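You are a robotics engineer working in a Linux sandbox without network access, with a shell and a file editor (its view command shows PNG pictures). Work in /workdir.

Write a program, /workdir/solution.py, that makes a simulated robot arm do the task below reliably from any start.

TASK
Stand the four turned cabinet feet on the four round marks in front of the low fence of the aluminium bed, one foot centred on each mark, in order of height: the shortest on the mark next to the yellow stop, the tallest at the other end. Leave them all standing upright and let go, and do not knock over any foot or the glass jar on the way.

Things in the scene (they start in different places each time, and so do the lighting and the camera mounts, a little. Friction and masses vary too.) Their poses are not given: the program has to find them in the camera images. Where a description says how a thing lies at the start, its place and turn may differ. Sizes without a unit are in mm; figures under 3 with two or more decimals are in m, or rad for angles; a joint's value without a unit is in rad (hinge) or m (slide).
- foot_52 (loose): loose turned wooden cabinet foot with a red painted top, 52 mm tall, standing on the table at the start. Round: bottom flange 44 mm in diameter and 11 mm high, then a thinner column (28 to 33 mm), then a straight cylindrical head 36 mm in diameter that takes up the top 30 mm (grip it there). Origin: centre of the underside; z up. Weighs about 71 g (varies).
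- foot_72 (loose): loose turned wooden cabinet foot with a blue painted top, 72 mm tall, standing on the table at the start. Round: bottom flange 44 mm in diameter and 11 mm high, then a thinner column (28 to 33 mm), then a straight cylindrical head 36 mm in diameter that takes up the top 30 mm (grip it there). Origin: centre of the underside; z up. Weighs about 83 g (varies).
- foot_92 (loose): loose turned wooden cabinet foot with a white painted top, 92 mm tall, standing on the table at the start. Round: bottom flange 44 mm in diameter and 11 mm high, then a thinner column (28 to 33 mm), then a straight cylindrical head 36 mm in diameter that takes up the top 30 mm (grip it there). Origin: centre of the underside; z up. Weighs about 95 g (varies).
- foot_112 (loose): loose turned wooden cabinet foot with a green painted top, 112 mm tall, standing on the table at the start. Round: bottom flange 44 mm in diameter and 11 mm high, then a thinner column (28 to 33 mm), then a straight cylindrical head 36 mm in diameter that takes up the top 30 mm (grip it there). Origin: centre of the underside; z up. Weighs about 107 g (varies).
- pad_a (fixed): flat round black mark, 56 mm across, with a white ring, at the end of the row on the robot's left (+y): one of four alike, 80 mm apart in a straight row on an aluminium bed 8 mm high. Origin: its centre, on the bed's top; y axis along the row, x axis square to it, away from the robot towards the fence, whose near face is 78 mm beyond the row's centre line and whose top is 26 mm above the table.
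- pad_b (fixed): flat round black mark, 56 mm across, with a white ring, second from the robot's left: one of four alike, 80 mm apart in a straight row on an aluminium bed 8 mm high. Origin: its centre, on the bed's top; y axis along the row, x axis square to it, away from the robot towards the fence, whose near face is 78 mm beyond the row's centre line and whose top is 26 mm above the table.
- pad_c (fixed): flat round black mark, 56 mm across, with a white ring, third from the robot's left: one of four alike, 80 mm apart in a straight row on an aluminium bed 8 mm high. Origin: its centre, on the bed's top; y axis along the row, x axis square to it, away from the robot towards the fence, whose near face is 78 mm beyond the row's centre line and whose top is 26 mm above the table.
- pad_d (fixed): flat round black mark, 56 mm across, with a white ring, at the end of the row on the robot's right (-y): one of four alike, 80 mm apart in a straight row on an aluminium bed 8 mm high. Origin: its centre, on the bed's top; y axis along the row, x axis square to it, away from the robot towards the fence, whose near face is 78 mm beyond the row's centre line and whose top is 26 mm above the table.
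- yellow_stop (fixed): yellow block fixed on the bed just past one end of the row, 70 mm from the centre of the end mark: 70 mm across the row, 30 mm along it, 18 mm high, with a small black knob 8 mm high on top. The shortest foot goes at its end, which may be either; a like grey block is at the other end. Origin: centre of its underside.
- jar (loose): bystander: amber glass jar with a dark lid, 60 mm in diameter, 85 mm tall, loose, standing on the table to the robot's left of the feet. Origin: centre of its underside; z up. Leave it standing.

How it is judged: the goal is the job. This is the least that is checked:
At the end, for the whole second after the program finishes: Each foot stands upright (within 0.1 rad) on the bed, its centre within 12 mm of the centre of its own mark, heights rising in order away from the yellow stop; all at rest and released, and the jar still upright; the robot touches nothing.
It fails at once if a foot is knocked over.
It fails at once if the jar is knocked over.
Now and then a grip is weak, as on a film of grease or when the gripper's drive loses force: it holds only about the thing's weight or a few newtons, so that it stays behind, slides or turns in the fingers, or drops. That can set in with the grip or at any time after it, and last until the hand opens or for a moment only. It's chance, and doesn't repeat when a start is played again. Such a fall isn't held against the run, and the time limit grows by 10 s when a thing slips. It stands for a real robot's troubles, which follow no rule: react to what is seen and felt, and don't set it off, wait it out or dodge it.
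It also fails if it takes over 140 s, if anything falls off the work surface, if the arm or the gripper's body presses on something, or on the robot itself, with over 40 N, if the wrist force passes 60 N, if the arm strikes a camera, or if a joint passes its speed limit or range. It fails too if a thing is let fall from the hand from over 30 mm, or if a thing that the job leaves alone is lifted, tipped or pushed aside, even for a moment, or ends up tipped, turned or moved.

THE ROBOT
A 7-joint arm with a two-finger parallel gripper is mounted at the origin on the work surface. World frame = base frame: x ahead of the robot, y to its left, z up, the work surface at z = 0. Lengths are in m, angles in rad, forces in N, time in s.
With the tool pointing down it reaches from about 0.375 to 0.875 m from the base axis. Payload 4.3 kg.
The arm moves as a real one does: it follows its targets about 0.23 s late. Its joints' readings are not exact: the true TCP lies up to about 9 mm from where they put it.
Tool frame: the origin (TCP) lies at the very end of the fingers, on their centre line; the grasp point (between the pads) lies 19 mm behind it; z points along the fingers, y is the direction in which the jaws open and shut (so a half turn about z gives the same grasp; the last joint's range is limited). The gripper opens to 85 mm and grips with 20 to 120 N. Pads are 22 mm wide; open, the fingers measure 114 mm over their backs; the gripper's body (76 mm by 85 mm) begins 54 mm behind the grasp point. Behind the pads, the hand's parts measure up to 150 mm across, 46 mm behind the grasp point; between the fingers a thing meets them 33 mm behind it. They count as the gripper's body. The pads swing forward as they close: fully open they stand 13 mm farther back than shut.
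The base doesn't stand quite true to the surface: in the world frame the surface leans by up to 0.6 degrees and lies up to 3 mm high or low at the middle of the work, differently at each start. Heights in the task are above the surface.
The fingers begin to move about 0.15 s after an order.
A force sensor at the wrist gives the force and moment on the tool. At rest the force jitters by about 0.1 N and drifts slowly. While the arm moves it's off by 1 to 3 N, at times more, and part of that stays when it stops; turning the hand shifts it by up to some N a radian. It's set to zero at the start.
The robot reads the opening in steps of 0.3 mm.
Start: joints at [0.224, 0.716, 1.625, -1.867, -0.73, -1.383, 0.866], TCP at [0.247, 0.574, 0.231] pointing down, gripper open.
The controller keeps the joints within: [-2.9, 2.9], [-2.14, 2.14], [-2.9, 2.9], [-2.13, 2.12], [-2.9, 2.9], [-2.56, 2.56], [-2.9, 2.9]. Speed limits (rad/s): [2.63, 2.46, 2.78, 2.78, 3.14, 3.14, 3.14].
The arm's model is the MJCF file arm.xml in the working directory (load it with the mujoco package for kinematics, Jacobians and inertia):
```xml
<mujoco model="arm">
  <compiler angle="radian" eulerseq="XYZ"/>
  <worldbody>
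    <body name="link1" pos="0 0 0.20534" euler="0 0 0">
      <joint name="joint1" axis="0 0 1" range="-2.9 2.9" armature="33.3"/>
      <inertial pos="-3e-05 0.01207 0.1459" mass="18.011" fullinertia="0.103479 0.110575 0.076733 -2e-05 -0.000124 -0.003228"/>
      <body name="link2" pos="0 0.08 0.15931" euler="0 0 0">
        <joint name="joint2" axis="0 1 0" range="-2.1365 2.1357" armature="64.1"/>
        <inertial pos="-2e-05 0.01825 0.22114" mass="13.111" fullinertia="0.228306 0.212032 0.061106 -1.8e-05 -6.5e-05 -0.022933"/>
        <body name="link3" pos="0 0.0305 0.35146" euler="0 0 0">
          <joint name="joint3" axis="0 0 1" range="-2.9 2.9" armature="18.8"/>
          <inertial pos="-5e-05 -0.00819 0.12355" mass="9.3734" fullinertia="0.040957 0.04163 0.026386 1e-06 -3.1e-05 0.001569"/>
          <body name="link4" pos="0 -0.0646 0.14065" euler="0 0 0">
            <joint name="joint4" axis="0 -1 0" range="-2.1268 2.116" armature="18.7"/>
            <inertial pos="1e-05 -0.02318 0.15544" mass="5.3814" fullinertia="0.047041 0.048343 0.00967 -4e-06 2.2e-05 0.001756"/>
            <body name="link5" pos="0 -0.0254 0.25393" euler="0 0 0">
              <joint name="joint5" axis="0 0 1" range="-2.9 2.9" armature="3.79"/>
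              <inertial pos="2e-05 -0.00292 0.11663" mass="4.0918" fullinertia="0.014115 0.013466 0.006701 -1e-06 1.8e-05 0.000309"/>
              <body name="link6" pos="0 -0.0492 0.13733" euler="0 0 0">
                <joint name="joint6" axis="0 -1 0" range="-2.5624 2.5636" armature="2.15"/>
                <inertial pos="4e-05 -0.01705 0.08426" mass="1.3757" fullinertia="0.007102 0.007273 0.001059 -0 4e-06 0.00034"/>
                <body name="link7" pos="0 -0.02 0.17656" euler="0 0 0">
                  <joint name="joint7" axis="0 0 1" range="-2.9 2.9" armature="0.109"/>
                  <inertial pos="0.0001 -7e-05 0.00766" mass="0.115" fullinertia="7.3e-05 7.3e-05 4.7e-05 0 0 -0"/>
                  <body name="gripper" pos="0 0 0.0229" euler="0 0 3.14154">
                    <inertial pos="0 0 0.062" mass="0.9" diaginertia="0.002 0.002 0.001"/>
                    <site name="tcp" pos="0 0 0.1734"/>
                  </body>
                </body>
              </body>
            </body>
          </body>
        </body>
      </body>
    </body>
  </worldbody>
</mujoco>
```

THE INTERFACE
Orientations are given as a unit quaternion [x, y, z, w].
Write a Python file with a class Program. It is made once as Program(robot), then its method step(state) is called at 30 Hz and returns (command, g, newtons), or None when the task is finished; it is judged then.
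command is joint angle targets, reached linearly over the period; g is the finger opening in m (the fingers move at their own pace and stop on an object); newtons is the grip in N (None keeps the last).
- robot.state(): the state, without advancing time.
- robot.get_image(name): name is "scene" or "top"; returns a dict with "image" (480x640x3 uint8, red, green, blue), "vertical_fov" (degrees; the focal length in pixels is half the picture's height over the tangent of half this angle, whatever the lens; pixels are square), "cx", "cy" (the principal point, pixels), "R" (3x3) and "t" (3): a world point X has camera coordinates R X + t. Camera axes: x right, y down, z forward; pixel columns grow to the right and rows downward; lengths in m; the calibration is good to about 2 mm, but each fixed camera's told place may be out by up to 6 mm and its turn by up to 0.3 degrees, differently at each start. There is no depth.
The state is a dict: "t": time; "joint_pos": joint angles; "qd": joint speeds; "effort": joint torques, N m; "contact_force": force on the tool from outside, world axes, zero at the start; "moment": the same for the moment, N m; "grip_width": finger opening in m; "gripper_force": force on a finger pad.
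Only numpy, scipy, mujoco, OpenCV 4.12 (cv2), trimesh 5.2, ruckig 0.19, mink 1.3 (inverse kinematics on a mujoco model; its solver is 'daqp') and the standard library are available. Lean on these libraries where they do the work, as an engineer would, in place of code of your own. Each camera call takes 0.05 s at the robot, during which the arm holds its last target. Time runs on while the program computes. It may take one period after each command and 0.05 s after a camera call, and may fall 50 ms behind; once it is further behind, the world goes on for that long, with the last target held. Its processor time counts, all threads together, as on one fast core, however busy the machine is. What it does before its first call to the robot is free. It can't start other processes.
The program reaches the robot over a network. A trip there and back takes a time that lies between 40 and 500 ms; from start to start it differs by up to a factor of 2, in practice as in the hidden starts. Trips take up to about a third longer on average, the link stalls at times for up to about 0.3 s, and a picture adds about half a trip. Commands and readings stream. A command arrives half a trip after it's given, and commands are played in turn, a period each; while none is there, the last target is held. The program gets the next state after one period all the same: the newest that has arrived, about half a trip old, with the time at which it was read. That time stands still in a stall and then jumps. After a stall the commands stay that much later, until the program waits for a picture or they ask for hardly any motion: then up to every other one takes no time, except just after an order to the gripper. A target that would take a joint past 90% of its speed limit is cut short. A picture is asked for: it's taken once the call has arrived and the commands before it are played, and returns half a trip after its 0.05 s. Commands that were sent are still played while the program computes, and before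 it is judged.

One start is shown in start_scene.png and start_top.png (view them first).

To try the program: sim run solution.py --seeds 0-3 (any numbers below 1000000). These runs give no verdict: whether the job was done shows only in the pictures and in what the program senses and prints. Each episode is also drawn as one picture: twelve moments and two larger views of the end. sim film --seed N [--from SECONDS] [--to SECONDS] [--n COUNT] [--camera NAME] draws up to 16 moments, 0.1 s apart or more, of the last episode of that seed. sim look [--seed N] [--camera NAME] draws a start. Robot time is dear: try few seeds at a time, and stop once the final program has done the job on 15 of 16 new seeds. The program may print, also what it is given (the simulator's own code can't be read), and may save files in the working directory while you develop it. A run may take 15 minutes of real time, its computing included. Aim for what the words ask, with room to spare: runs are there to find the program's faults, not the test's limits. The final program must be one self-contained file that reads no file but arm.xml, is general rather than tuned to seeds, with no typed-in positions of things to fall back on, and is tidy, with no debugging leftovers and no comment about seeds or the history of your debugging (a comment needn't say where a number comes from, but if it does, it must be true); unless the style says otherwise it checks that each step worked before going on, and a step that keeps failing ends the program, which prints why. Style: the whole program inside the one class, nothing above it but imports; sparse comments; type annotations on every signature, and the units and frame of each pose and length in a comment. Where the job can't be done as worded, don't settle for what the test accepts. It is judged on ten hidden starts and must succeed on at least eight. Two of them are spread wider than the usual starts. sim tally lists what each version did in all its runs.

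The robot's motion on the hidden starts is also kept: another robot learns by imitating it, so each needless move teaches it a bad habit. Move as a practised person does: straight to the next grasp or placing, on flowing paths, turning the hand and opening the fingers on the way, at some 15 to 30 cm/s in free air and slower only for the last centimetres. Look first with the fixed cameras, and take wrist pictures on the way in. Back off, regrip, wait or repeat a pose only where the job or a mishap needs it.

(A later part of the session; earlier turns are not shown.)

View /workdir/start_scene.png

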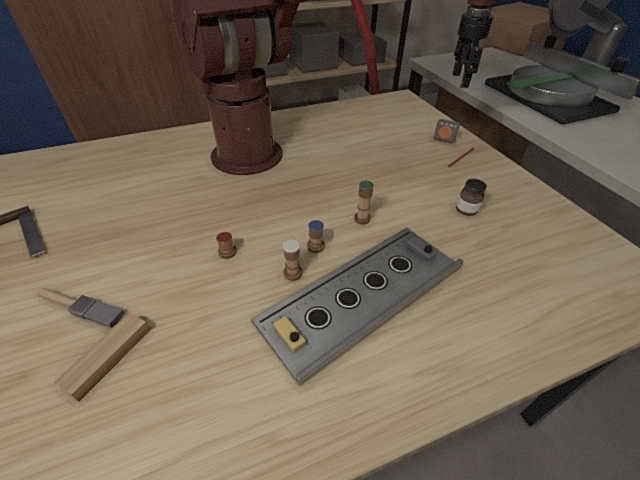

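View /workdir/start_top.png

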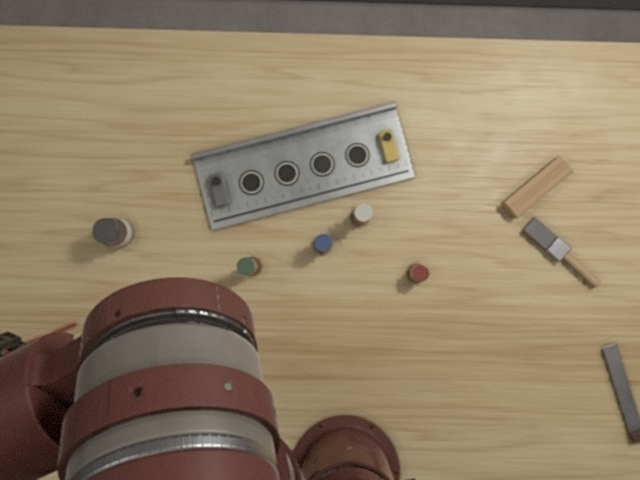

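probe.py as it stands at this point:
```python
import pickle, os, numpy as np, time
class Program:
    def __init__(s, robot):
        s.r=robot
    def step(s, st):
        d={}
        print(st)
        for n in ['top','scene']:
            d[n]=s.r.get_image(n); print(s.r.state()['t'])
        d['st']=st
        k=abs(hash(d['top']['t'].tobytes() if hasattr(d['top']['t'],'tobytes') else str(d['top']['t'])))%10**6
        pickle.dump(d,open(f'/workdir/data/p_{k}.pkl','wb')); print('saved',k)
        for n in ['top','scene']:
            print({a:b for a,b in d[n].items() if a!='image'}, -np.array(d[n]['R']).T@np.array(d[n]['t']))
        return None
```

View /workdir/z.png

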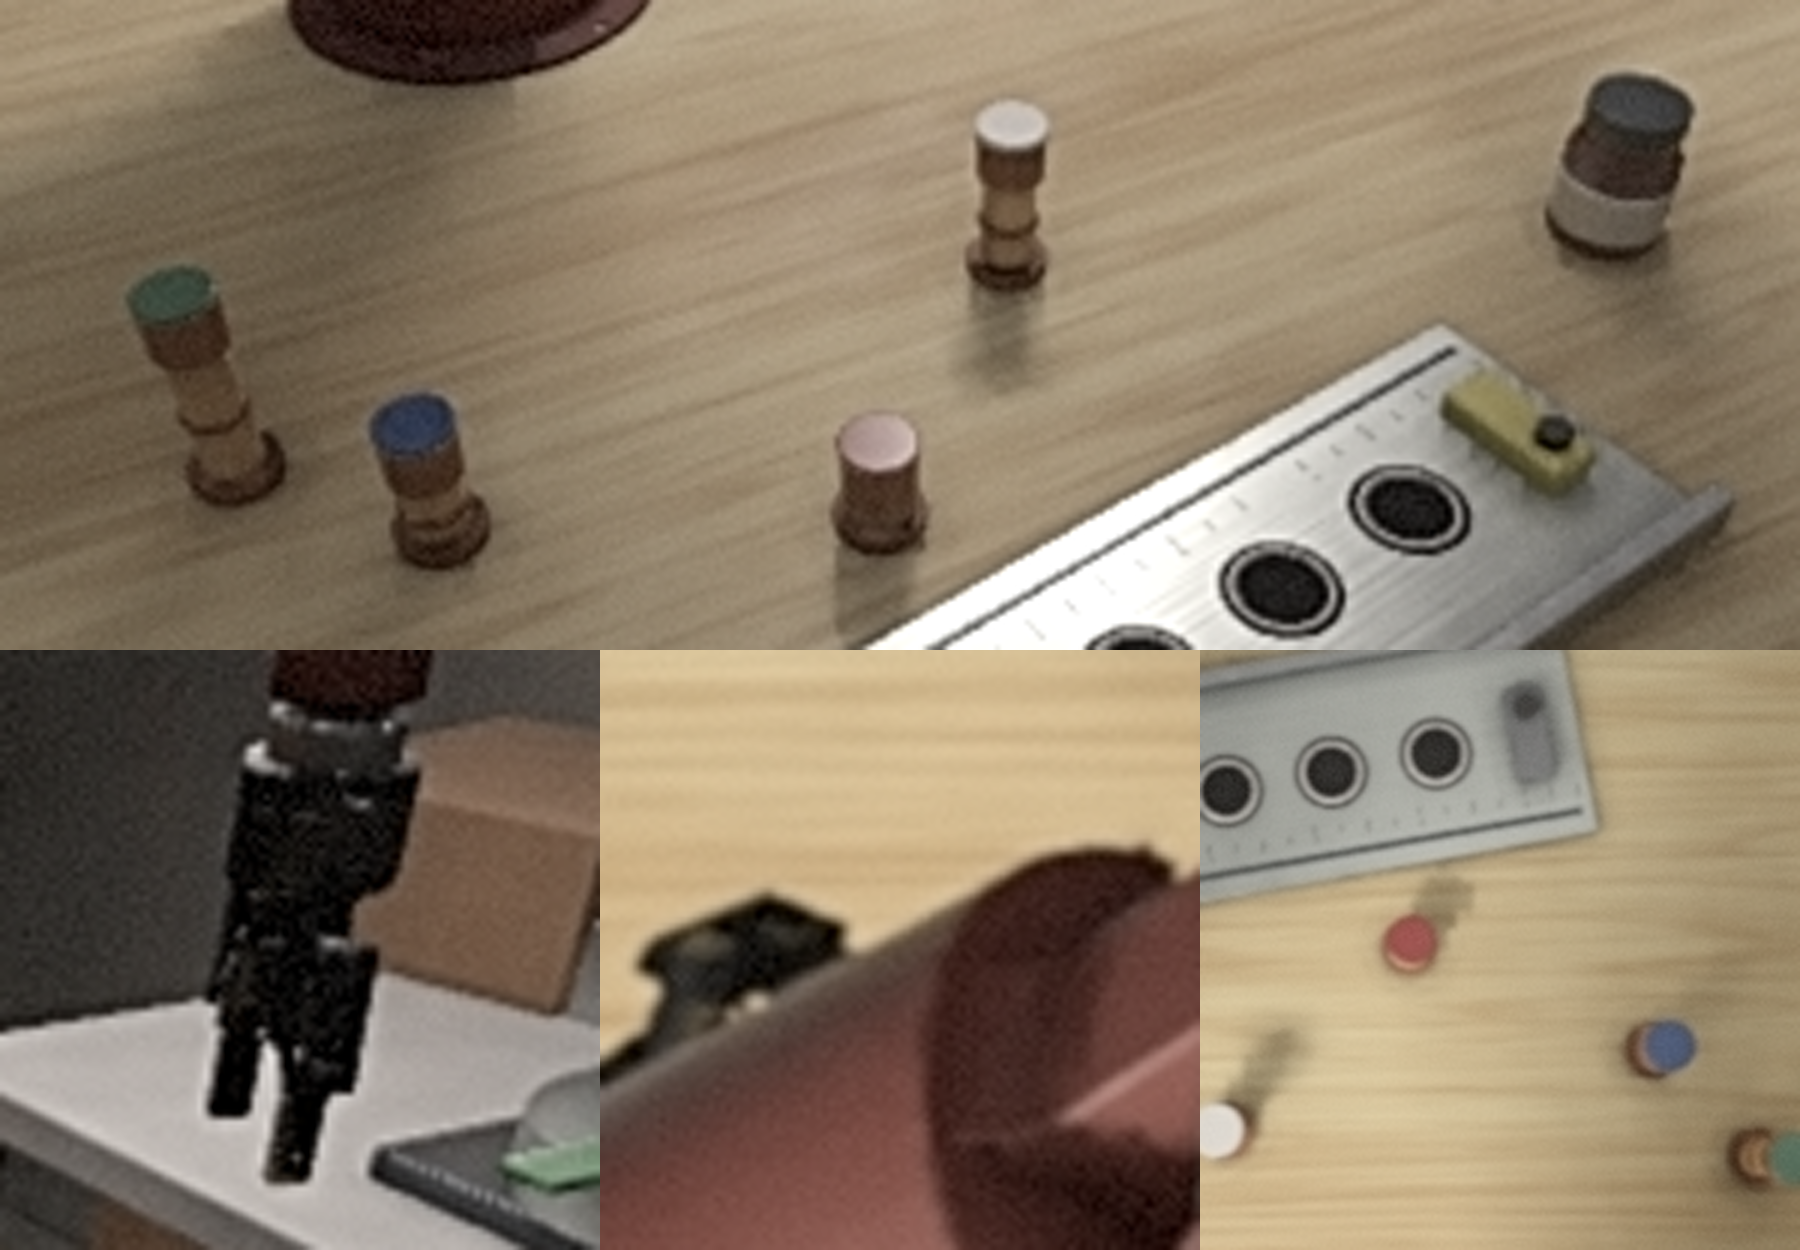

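```bash
cd /workdir; cat > kin.py <<'E'
import mujoco, mink, numpy as np, time
from scipy.spatial.transform import Rotation as Ro
np.set_printoptions(precision=3,suppress=True,linewidth=200)
m=mujoco.MjModel.from_xml_path('arm.xml'); c=mink.Configuration(m)
q0=np.array([0.224, 0.716, 1.625, -1.867, -0.73, -1.383, 0.866]); c.update(q0)
T=c.get_transform_frame_to_world('tcp','site'); print(T.as_matrix()); print(c.data.xpos)
ft=mink.FrameTask('tcp','site',1.,0.5); pt=mink.PostureTask(m,cost=np.array([0,0.003,0.003,0,0,0,0])); pt.set_target(q0)
def down(y): return Ro.from_euler('z',y).as_matrix()@np.diag([1,-1,-1.])
R0=T.rotation().as_matrix(); y0=np.arctan2(R0[1,0],R0[0,0]);p0=T.translation().copy(); print(y0)
for p in [(.38,0,.03),(.38,0,.2),(.5,.3,.03),(.5,0,.03),(.5,-.35,.03),(.7,.1,.03),(.7,-.2,.03),(.8,-.2,.03),(.8,-.2,.22)]:
    c.update(q0);t=time.time()
    for s in np.linspace(0,1,100):
        ft.set_target(mink.SE3.from_rotation_and_translation(mink.SO3.from_matrix(down(y0)),p0+s*(np.array(p)-p0)))
        for i in range(2): c.integrate_inplace(mink.solve_ik(c,[ft,pt],1/30,'daqp',damping=1e-4),1/30)
    print(p,c.q,c.data.xpos[4],c.data.xpos[6],np.abs(ft.compute_error(c)).max(),(time.time()-t)/100)
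E
python kin.py
```

```text
[[ 0.394  0.919 -0.     0.246]
 [ 0.919 -0.394  0.     0.574]
 [ 0.    -0.001 -1.     0.231]
 [ 0.     0.     0.     1.   ]]
[[ 0.     0.     0.   ]
 [ 0.     0.     0.205]
 [-0.018  0.078  0.365]
 [ 0.2    0.159  0.63 ]
 [ 0.337  0.194  0.694]
 [ 0.244  0.423  0.63 ]
 [ 0.228  0.565  0.604]
 [ 0.246  0.574  0.427]
 [ 0.246  0.574  0.405]]
1.1657989352332565
(0.38, 0, 0.03) [ 0.347  0.687 -0.314 -2.127  0.524 -0.402 -1.555] [0.262 0.147 0.758] [0.388 0.018 0.403] 0.00013238379289921522 0.0003391432762145996
(0.38, 0, 0.2) [ 0.191  0.219 -0.072 -2.127  0.022 -0.797 -1.061] [0.092 0.065 0.846] [0.378 0.02  0.573] 0.0001992262273207785 0.00032586097717285156
(0.5, 0.3, 0.03) [-0.259  0.876  1.257 -2.127 -1.051 -1.001  0.431] [ 0.427 -0.02   0.633] [0.48  0.299 0.403] 3.148552940669475e-05 0.0003294515609741211
(0.5, 0, 0.03) [-0.197  0.61   0.377 -2.127 -0.469 -0.485 -0.627] [ 0.305 -0.009  0.754] [0.49  0.017 0.403] 0.0001427346132556715 0.0003278517723083496
(0.5, -0.35, 0.03) [-1.334  0.862  1.156 -2.026 -0.996 -0.975 -0.81 ] [ 0.179 -0.381  0.64 ] [ 0.493 -0.331  0.403] 0.0001307061669276269 0.00032913923263549804
(0.7, 0.1, 0.03) [-0.591  1.11   1.36  -1.741 -1.136 -1.308 -0.124] [ 0.443 -0.181  0.527] [0.683 0.11  0.403] 7.456538902796465e-06 0.00032641172409057616
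(0.7, -0.2, 0.03) [-0.978  1.126  1.343 -1.661 -1.134 -1.327 -0.588] [ 0.343 -0.337  0.52 ] [ 0.689 -0.183  0.403] 7.583599341410474e-06 0.0003331279754638672
(0.8, -0.2, 0.03) [-0.787  1.248  1.353 -1.234 -1.193 -1.482 -0.771] [ 0.412 -0.277  0.461] [ 0.792 -0.182  0.403] 7.844606353333906e-06 0.00032147884368896487
(0.8, -0.2, 0.22) [-0.763  1.056  1.469 -1.062 -1.07  -1.734 -0.852] [ 0.404 -0.243  0.551] [ 0.794 -0.181  0.593] 8.509956670546309e-06 0.0003184270858764648
```

```bash
cd /workdir; sim run probe.py --seeds 4-15 | grep -E '^seed|saved' | paste - - | while read a s b c d e k; do mv data/p_$k.pkl data/s${s%:}.pkl; done; ls data
cat > t1.py <<'E'
import pickle,cv2,numpy as np
out=[]
for s in (0,1,6,15):
  d=pickle.load(open(f'data/s{s}.pkl','rb')); row=[]
  for n in ('top','scene'):
    c=d[n]; f=240/np.tan(np.radians(c['vertical_fov'])/2); K=np.array([[f,0,c['cx']],[0,f,c['cy']],[0,0,1]])
    P=K@np.c_[c['R'],c['t']]; A=np.array([[0,-.001,.85],[-.001,0,.4],[0,0,.008],[0,0,1]])
    row.append(cv2.warpPerspective(c['image'],P@A,(900,450),flags=cv2.WARP_INVERSE_MAP|cv2.INTER_CUBIC))
  out.append(np.hstack([row[1],row[0]//2+row[1]//2]))
cv2.imwrite('z.png',np.vstack(out)[...,::-1])
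E
python t1.py
```

View /workdir/z.png

```text
s0.pkl
s1.pkl
s10.pkl
s11.pkl
s12.pkl
s13.pkl
s14.pkl
s15.pkl
s2.pkl
s3.pkl
s4.pkl
s5.pkl
s6.pkl
s7.pkl
s8.pkl
s9.pkl
```

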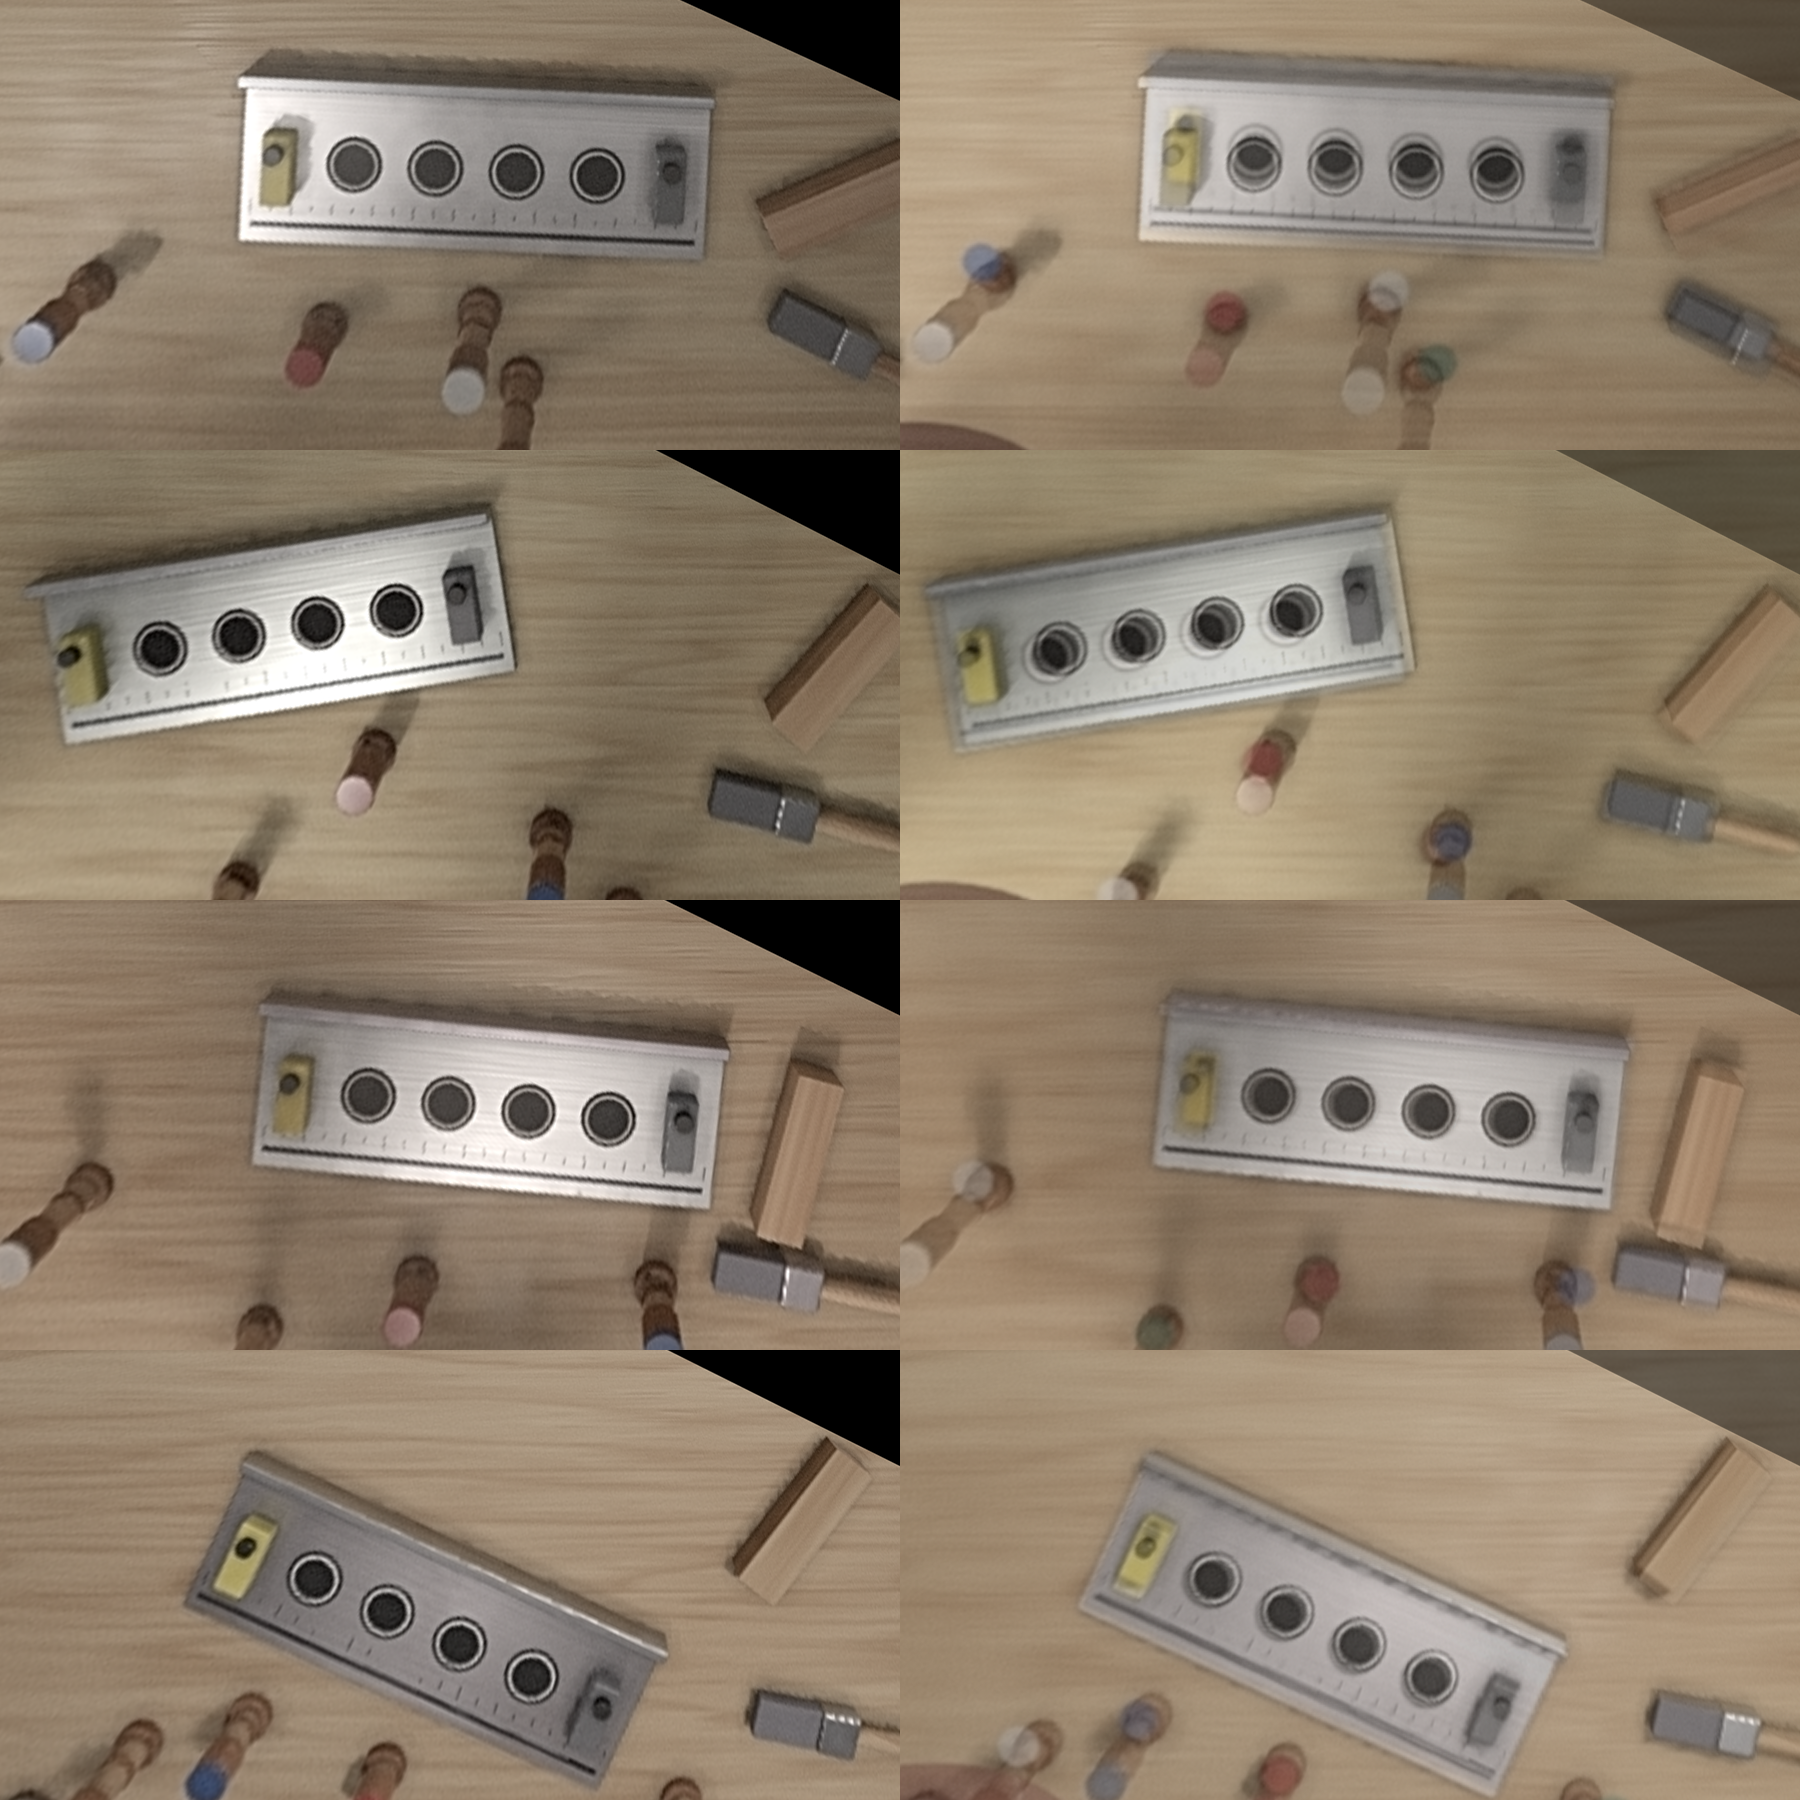

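```bash
cd /workdir; cat > per.py <<'E'
import pickle,cv2,numpy as np,itertools,time
from scipy import ndimage
from types import SimpleNamespace as NS
np.set_printoptions(precision=3,suppress=True,linewidth=200)
cv2.setNumThreads(1)
UP=np.array([0,0,1.])
def view(c,shift=np.zeros(3)):
    f=240/np.tan(np.radians(c['vertical_fov'])/2); K=np.array([[f,0,c['cx']],[0,f,c['cy']],[0,0,1]])
    R=c['R']; eye=-R.T@c['t']+shift
    rgb=c['image'].astype(np.float32)
    return NS(P=K@np.c_[R,-R@eye],eye=eye,rgb=rgb,log=np.log(cv2.GaussianBlur(rgb,(0,0),.6)+10))
def proj(v,X):
    h=X@v.P[:,:3].T+v.P[:,3]; return h[...,:2]/h[...,2:]
def samp(v,im,X):
    uv=proj(v,X).astype(np.float32)
    return cv2.remap(im,uv.reshape(-1,uv.shape[-2],2),None,cv2.INTER_LINEAR,borderMode=cv2.BORDER_REPLICATE).reshape(uv.shape[:-1]+im.shape[2:])
def marks(v):
    s=.0015; A=np.array([[s,0,.35],[0,s,-.55],[0,0,.008],[0,0,1]])
    im=cv2.warpPerspective(v.rgb.mean(2),v.P@A,(400,730),flags=cv2.WARP_INVERSE_MAP|cv2.INTER_LINEAR,borderMode=cv2.BORDER_REFLECT)
    r=np.hypot(*np.mgrid[-22:23,-22:23])*s
    T=cv2.GaussianBlur(((r>.028)|((r>.0205)&(r<.024))).astype(np.float32),(0,0),1)
    S=cv2.matchTemplate(im,T,cv2.TM_CCOEFF_NORMED)
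    pk=np.argwhere((S==ndimage.maximum_filter(S,21))&(S>.5))
    pts=[];sc=[]
    for i,j in pk:
        w=np.maximum(cv2.getRectSubPix(S,(7,7),(float(j),float(i)))-S[i,j]+.1,0); di,dj=np.array(ndimage.center_of_mass(w))-3
        pts.append((A@[j+dj+22,i+di+22,1])[:3]); sc.append(S[i,j])
    o=np.argsort(sc)[::-1]; pts=np.array(pts)[o[:4]]
    return pts[np.argsort(pts[:,1])],np.array(sc)[o[:6]]
if __name__=='__main__':
  for s in range(16):
    d=pickle.load(open(f'data/s{s}.pkl','rb'))
    (a,sa),(b,sb)=[marks(view(d[n])) for n in ('top','scene')]
    print(s,sa[3:5],sb[3:5],a.mean(0)[:2],np.round(1000*(a-b)[[0,3],:2].ravel(),1),*[np.round(1000*np.linalg.norm(np.diff(x,axis=0),axis=1),1) for x in (a,b)])
E
python per.py
```

```text
0 [0.945 0.823] [0.946 0.732] [ 0.692 -0.075] [11.7  1.5 13.3 -1.1] [80.2 80.2 80.3] [80.9 80.9 81.2]
1 [0.896 0.77 ] [0.924 0.742] [0.662 0.133] [-8.6 10.9 -7.9 10.9] [79.8 79.7 79.8] [80.  79.7 79.7]
2 [0.877 0.787] [0.759 0.698] [ 0.608 -0.054] [ 5.1 -3.2  7.8 -2.2] [80.  80.3 80. ] [79.4 79.6 79.8]
3 [0.899 0.68 ] [0.77  0.703] [0.657 0.023] [ 0.1 -4.7  0.  -3.3] [80.  80.3 80. ] [79.7 79.6 79.6]
4 [0.948 0.802] [0.939 0.704] [ 0.645 -0.102] [ 2.  -0.3  2.8 -3.3] [80.  80.1 79.9] [81.  81.1 80.8]
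5 [0.912 0.769] [0.927 0.71 ] [0.614 0.084] [-2.4  2.   1.   0.9] [79.8 79.6 80. ] [80.  80.2 80.6]
6 [0.96  0.799] [0.948 0.728] [ 0.642 -0.092] [-1.1 -3.4 -0.9 -4.1] [80.5 80.4 80.1] [80.4 80.8 80.4]
7 [0.95  0.729] [0.9   0.679] [ 0.651 -0.036] [ 3.1 -3.6  3.5 -5.4] [79.8 80.2 80. ] [80.4 80.6 80.9]
8 [0.946 0.734] [0.86  0.715] [0.662 0.036] [-6.5 -2.  -7.2  0.8] [80.3 80.2 80.2] [79.3 79.4 79.1]
9 [0.92  0.792] [0.928 0.742] [0.679 0.056] [ 9.6 -0.3 10.8 -0.4] [80.  79.9 79.9] [80.  79.8 80.2]
10 [0.931 0.799] [0.934 0.739] [ 0.661 -0.078] [-2.3 -4.4 -1.1 -5.2] [80.  79.8 80. ] [80.  79.9 80.6]
11 [0.933 0.742] [0.88  0.711] [0.675 0.01 ] [-3.9  2.5 -4.4  4.1] [80.  80.1 80. ] [79.6 79.3 79.5]
12 [0.94  0.761] [0.916 0.77 ] [0.677 0.065] [-0.7  2.6 -1.9  4.1] [80.2 79.9 80. ] [79.8 79.6 79.2]
13 [0.953 0.772] [0.929 0.736] [ 0.686 -0.009] [6.9 1.4 7.5 2. ] [80.  80.1 80. ] [79.9 79.9 79.9]
14 [0.926 0.739] [0.657 0.627] [0.69  0.006] [ -22.7   65.9  178.  -346.9] [80.4 80.3 79.9] [ 68.8 437.8 293.8]
15 [0.933 0.75 ] [0.829 0.637] [ 0.569 -0.018] [-4.8  4.4 -2.3  4.8] [79.9 79.7 79.8] [79.  79.3 79.7]
```

```bash
cd /workdir; cat > t2.py <<'E'
from per import *
out=[]
for s in (0,6,7,8,10,13):
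  d=pickle.load(open(f'data/s{s}.pkl','rb')); row=[]
  for n in ('top','scene'):
    im=d[n]['image']; L=np.log(cv2.GaussianBlur(im.astype(np.float32),(0,0),1)+10)-np.log(cv2.medianBlur(im,51)+10.)
    a=L[...,0]-L[...,1]
    sl=np.s_[130:340,80:560]
    row+=[im[sl],np.clip(np.dstack([a*1200,a*1200,-L[...,2]*300]),0,255).astype(np.uint8)[sl]]
  out.append(np.hstack(row))
cv2.imwrite('z.png',np.vstack(out)[...,::-1])
E
python t2.py
```

View /workdir/z.png

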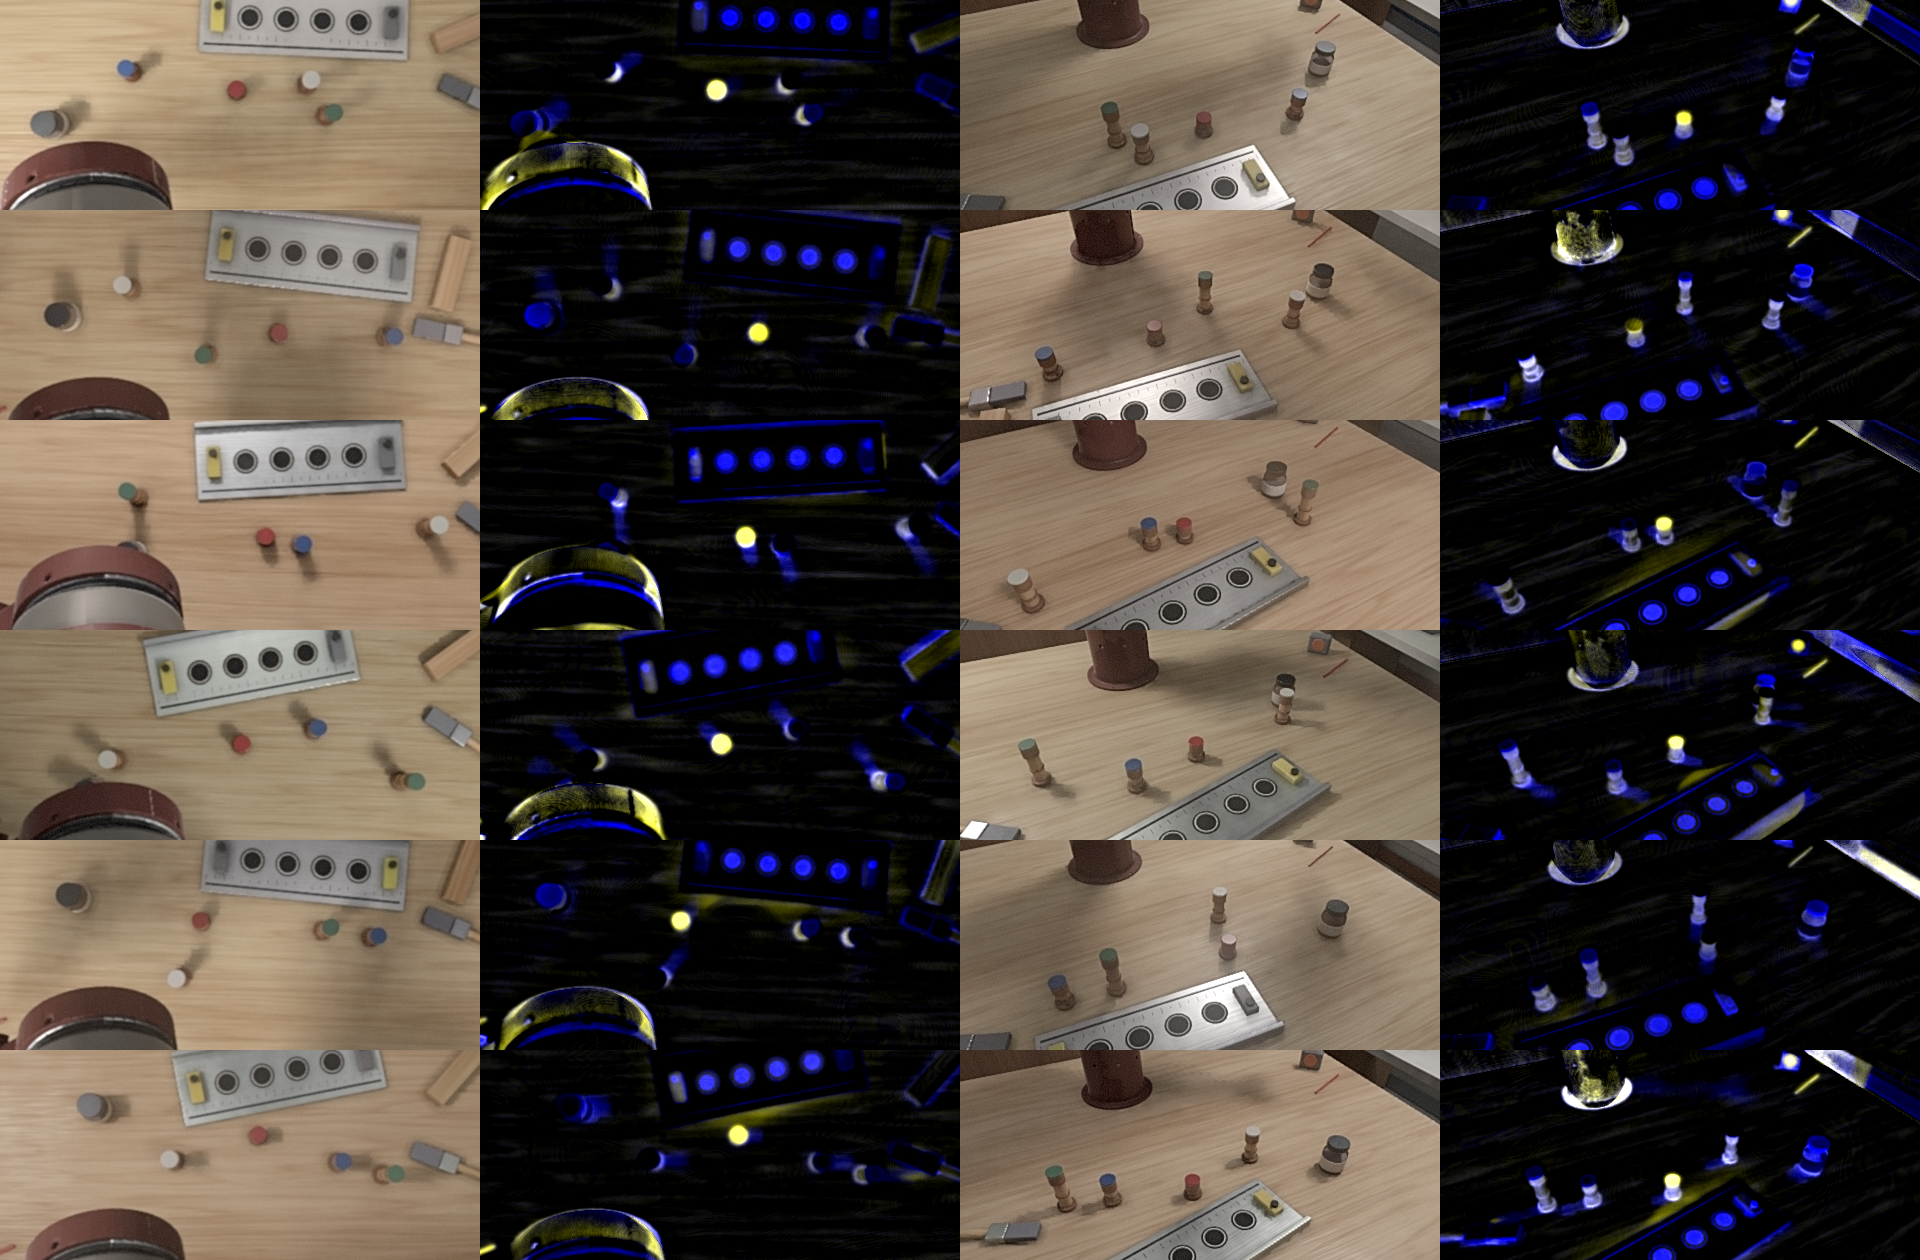

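```bash
cd /workdir; cat > probe2.py <<'E'
import pickle, numpy as np, mujoco, mink
from scipy.spatial.transform import Rotation as Ro
class Program:
    def __init__(s, robot):
        s.r=robot; s.m=mujoco.MjModel.from_xml_path('arm.xml'); s.c=mink.Configuration(s.m)
        s.ft=mink.FrameTask('tcp','site',1.,0.5); s.pt=mink.PostureTask(s.m,cost=np.array([0,0,0.01,0,0,0,0]),gain=0.015); s.pt.set_target(np.zeros(7))
        s.gen=s.run(); s.log=[]; s.pics=[]; s.g=.085
    def step(s, st):
        s.st=st; q=next(s.gen,None)
        if q is None:
            pickle.dump((s.log,s.pics),open('/workdir/data/hand.pkl','wb')); return None
        s.log.append((st,q.copy(),s.g)); return q,s.g,40
    def go(s,p,T):
        p=np.array(p)
        for u in np.linspace(0,1,int(T*30)):
            x=s.p+(p-s.p)*(10*u**3-15*u**4+6*u**5)
            s.ft.set_target(mink.SE3.from_rotation_and_translation(mink.SO3.from_matrix(Ro.from_euler('z',x[3]).as_matrix()@np.diag([1,-1,-1.])),x[:3]))
            for i in range(2): s.c.integrate_inplace(mink.solve_ik(s.c,[s.ft,s.pt],1/30,'daqp',damping=1e-6),1/30)
            yield s.c.q
        s.p=p
        for i in range(20): yield s.c.q
        s.pics.append(dict(scene=s.r.get_image('scene'),top=s.r.get_image('top'),st=s.r.state(),q=s.c.q))
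    def run(s):
        s.c.update(s.st['joint_pos']); s.p=np.r_[s.c.get_transform_frame_to_world('tcp','site').translation(),1.166]
        yield from s.go([.55,.2,.16,1.2],3)
        yield from s.go([.55,-.1,.16,0],2)
        s.g=.06
        yield from s.go([.68,-.15,.12,0],1.2)
        s.g=.036
        yield from s.go([.68,-.15,.10,0],.6)
        yield from s.go([.68,-.15,.10,.8],.8)
        yield from s.go([.68,-.15,.10,1.5],.8)
        s.g=.085
        yield from s.go([.68,-.15,.10,2.1],.8)
        yield from s.go([.68,-.15,.10,3.0],.8)
E
sim run probe2.py --seeds 1
cat > t3.py <<'E'
from per import *
import mujoco
m=mujoco.MjModel.from_xml_path('arm.xml');D=mujoco.MjData(m)
def fk(q):
    D.qpos[:]=q;mujoco.mj_kinematics(m,D);return D.site_xpos[0].copy(),D.site_xmat[0].reshape(3,3).copy()
if __name__=='__main__':
  log,pics=pickle.load(open('data/hand.pkl','rb'))
  for i,(st,q,g) in enumerate(log):
    if 110<=i<260 and i%3==0: print(i,st['t'],fk(q)[0]*1000,fk(st['joint_pos'])[0]*1000,g,st['grip_width'],st['contact_force'])
  o=[];t=[]
  for p in pics:
    v=view(p['scene']);x,R=fk(p['st']['joint_pos']);u=proj(v,x); print((x-fk(p['q'])[0])*1000)
    k=3;im=cv2.warpAffine(p['scene']['image'],np.array([[k,0,240-k*u[0]],[0,k,400-k*u[1]]]),(480,480),flags=cv2.INTER_CUBIC)
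    im=(255*(im/255)**.7).astype(np.uint8);cv2.circle(im,(240,400),3,(255,0,0),-1);o.append(im);t.append(cv2.resize(p['top']['image'],(480,360)))
  cv2.imwrite('z.png',np.vstack([np.hstack(o[:4]),np.hstack(o[4:]),np.hstack(t[:3]+t[-1:])])[...,::-1])
E
python t3.py
```

View /workdir/z.png

```text
seed 1: ran (19.02 s)
  peaks (forces smoothed over 0.04 s; joint_speed as a share of its limit): {'wrist_N': 1.07, 'joint_speed': 0.55}
seed 1 drawn, picture: /workdir/pics/film_17_1.png
1 run
111 3.9667 [550.    199.986 160.   ] [550.023 199.961 159.988] 0.085 0.08515600000000001 [ 0.45   0.546 -0.064]
114 4.0583 [550.    199.158 160.   ] [550.039 199.936 160.012] 0.085 0.08515600000000001 [ 0.351  0.712 -0.188]
117 4.15 [550.    195.839 160.   ] [550.012 200.079 160.065] 0.085 0.08515600000000001 [ 0.336  0.54  -0.209]
120 4.2667 [550.    188.855 160.   ] [549.945 199.833 160.077] 0.085 0.08515600000000001 [ 0.187  0.535 -0.077]
123 4.3667 [550.   177.58 160.  ] [550.008 198.341 160.02 ] 0.085 0.08515600000000001 [0.175 0.434 0.358]
126 4.4667 [550.    161.867 160.   ] [549.91  195.216 160.083] 0.085 0.08515600000000001 [ 0.089  0.42  -0.05 ]
129 4.5667 [550.    141.972 160.   ] [550.208 190.956 160.241] 0.085 0.08515600000000001 [0.594 0.987 0.279]
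132 4.6667 [550.    118.483 160.   ] [550.934 181.147 159.712] 0.085 0.08515600000000001 [ 0.484  0.489 -0.403]
135 4.7583 [550.     92.242 160.   ] [550.566 166.055 158.994] 0.085 0.08515600000000001 [ 0.044 -0.274  0.139]
138 4.8667 [550.     64.276 160.   ] [549.796 144.029 159.166] 0.085 0.08515600000000001 [-0.528  0.297  0.064]
141 4.9667 [550.     35.724 160.   ] [550.368 121.421 159.655] 0.085 0.08515600000000001 [-1.409 -1.281  0.387]
144 5.0583 [550.      7.758 160.   ] [550.825  98.529 159.917] 0.085 0.08515600000000001 [-2.575 -0.272  0.077]
147 5.1667 [550.    -18.483 160.   ] [550.764  69.157 159.88 ] 0.085 0.08515600000000001 [-2.213 -0.924  0.263]
150 5.2583 [550.    -41.972 160.   ] [550.718  43.489 159.839] 0.085 0.08515600000000001 [-2.626  0.112 -1.61 ]
153 5.3667 [550.    -61.867 160.   ] [550.663  13.532 159.862] 0.085 0.08515600000000001 [-3.369 -1.088 -0.003]
156 5.4583 [550.   -77.58 160.  ] [550.311 -10.59  160.032] 0.085 0.08515600000000001 [-3.253 -0.907 -0.067]
159 5.5583 [550.    -88.855 160.   ] [548.835 -34.547 160.125] 0.085 0.08515600000000001 [-2.629 -1.115  0.66 ]
162 5.6667 [550.    -95.839 160.   ] [547.135 -56.665 159.935] 0.085 0.08515600000000001 [-4.411 -1.448 -0.198]
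165 5.7667 [550.    -99.158 160.   ] [547.712 -73.001 159.934] 0.085 0.08515600000000001 [-4.964 -0.471 -0.27 ]
168 5.8667 [550.    -99.986 160.   ] [548.837 -84.988 160.011] 0.085 0.08515600000000001 [-4.567 -0.632  0.063]
171 5.95 [ 550. -100.  160.] [549.324 -91.494 160.09 ] 0.085 0.08515600000000001 [-5.627 -0.42  -0.432]
174 6.0667 [ 550. -100.  160.] [550.079 -96.212 159.884] 0.085 0.08515600000000001 [-4.622 -0.532  0.227]
177 6.1583 [ 550. -100.  160.] [549.962 -97.641 159.782] 0.085 0.08515600000000001 [-4.968 -0.166 -0.227]
180 6.2667 [ 550. -100.  160.] [549.848 -98.259 159.834] 0.085 0.08515600000000001 [-5.613  0.056  0.047]
183 6.3583 [ 550. -100.  160.] [549.988 -98.634 160.006] 0.085 0.08515600000000001 [-5.4    0.116 -0.177]
186 6.4667 [ 550. -100.  160.] [550.132 -99.1   160.128] 0.085 0.08515600000000001 [-5.314  0.089 -0.204]
189 6.5667 [ 550. -100.  160.] [550.135 -99.504 160.201] 0.085 0.08515600000000001 [-5.033  0.146 -0.097]
192 6.9667 [ 550.222 -100.085  159.932] [549.941 -99.96  159.849] 0.06 0.08515600000000001 [-4.905 -0.015  0.278]
195 7.0667 [ 553.024 -101.163  159.069] [549.952 -99.94  159.853] 0.06 0.08515600000000001 [-4.967  0.107 -0.02 ]
198 7.1667 [ 560.688 -104.111  156.711] [ 550.003 -100.073  159.922] 0.06 0.07852500000000001 [-5.162  0.026  0.018]
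201 7.2583 [ 573.723 -109.124  152.701] [ 550.568 -100.467  159.873] 0.06 0.065961 [-5.511 -0.169  0.079]
204 7.3667 [ 591.267 -115.872  147.302] [ 554.007 -101.61   159.153] 0.06 0.060028000000000005 [-6.035 -0.246  0.684]
207 7.4583 [ 611.52  -123.661  141.071] [ 561.04  -104.022  157.373] 0.06 0.060028000000000005 [-5.51  -0.146  0.827]
210 7.5583 [ 632.175 -131.606  134.715] [ 573.374 -108.521  153.791] 0.06 0.060028000000000005 [-5.778 -0.404  0.114]
213 7.6583 [ 650.856 -138.791  128.967] [ 589.293 -114.63   148.488] 0.06 0.060028000000000005 [-6.285 -0.735  0.458]
216 7.7667 [ 665.545 -144.44   124.448] [ 609.433 -122.487  141.759] 0.06 0.060028000000000005 [-5.333 -0.815  0.789]
219 7.85 [ 675.019 -148.084  121.533] [ 625.722 -128.84   136.279] 0.06 0.060028000000000005 [-5.795  0.452  0.053]
222 7.9667 [ 679.283 -149.724  120.221] [ 647.033 -137.094  129.018] 0.06 0.060028000000000005 [-4.206 -0.071  0.049]
225 8.0667 [ 680. -150.  120.] [ 661.64  -142.882  123.773] 0.06 0.060028000000000005 [-5.463  0.755 -0.151]
228 8.1667 [ 680. -150.  120.] [ 671.702 -146.897  120.135] 0.06 0.060028000000000005 [-4.398 -0.576 -0.268]
231 8.2583 [ 680. -150.  120.] [ 676.46  -148.792  118.57 ] 0.06 0.060028000000000005 [-5.146 -0.537 -0.272]
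234 8.3583 [ 680. -150.  120.] [ 677.911 -149.404  118.997] 0.06 0.060028000000000005 [-5.106 -0.594  0.226]
237 8.4667 [ 680. -150.  120.] [ 678.067 -149.599  119.533] 0.06 0.060028000000000005 [-5.342 -0.325  0.01 ]
240 8.5583 [ 680. -150.  120.] [ 678.814 -149.675  120.123] 0.06 0.060028000000000005 [-5.439 -0.314 -0.024]
243 8.6667 [ 680. -150.  120.] [ 679.811 -149.853  120.798] 0.06 0.060028000000000005 [-5.515 -0.036  0.079]
246 8.75 [ 680. -150.  120.] [ 680.159 -149.886  121.016] 0.036 0.060028000000000005 [-5.125 -0.165  0.209]
249 9.1583 [ 680.    -150.     119.171] [ 679.944 -149.798  120.284] 0.036 0.060028000000000005 [-5.131 -0.369  0.318]
252 9.2417 [ 680.    -150.     115.205] [ 679.805 -149.815  119.962] 0.036 0.060028000000000005 [-5.231 -0.059  0.147]
255 9.3583 [ 680.  -150.   108.9] [ 679.991 -149.832  119.79 ] 0.036 0.048162 [-5.213 -0.226  0.034]
258 9.4583 [ 680.    -150.     103.108] [ 679.509 -150.151  118.895] 0.036 0.036296 [-5.039 -0.157 -0.147]
[ 0.031 -0.066  0.   ]
[-0.063  0.033 -0.118]
[0.103 0.092 0.811]
[-0.318 -0.923 -0.198]
[-0.051  0.159 -0.32 ]
[-0.107  0.058 -0.149]
[-0.089  0.094 -0.153]
[-0.195 -0.206 -0.611]
```

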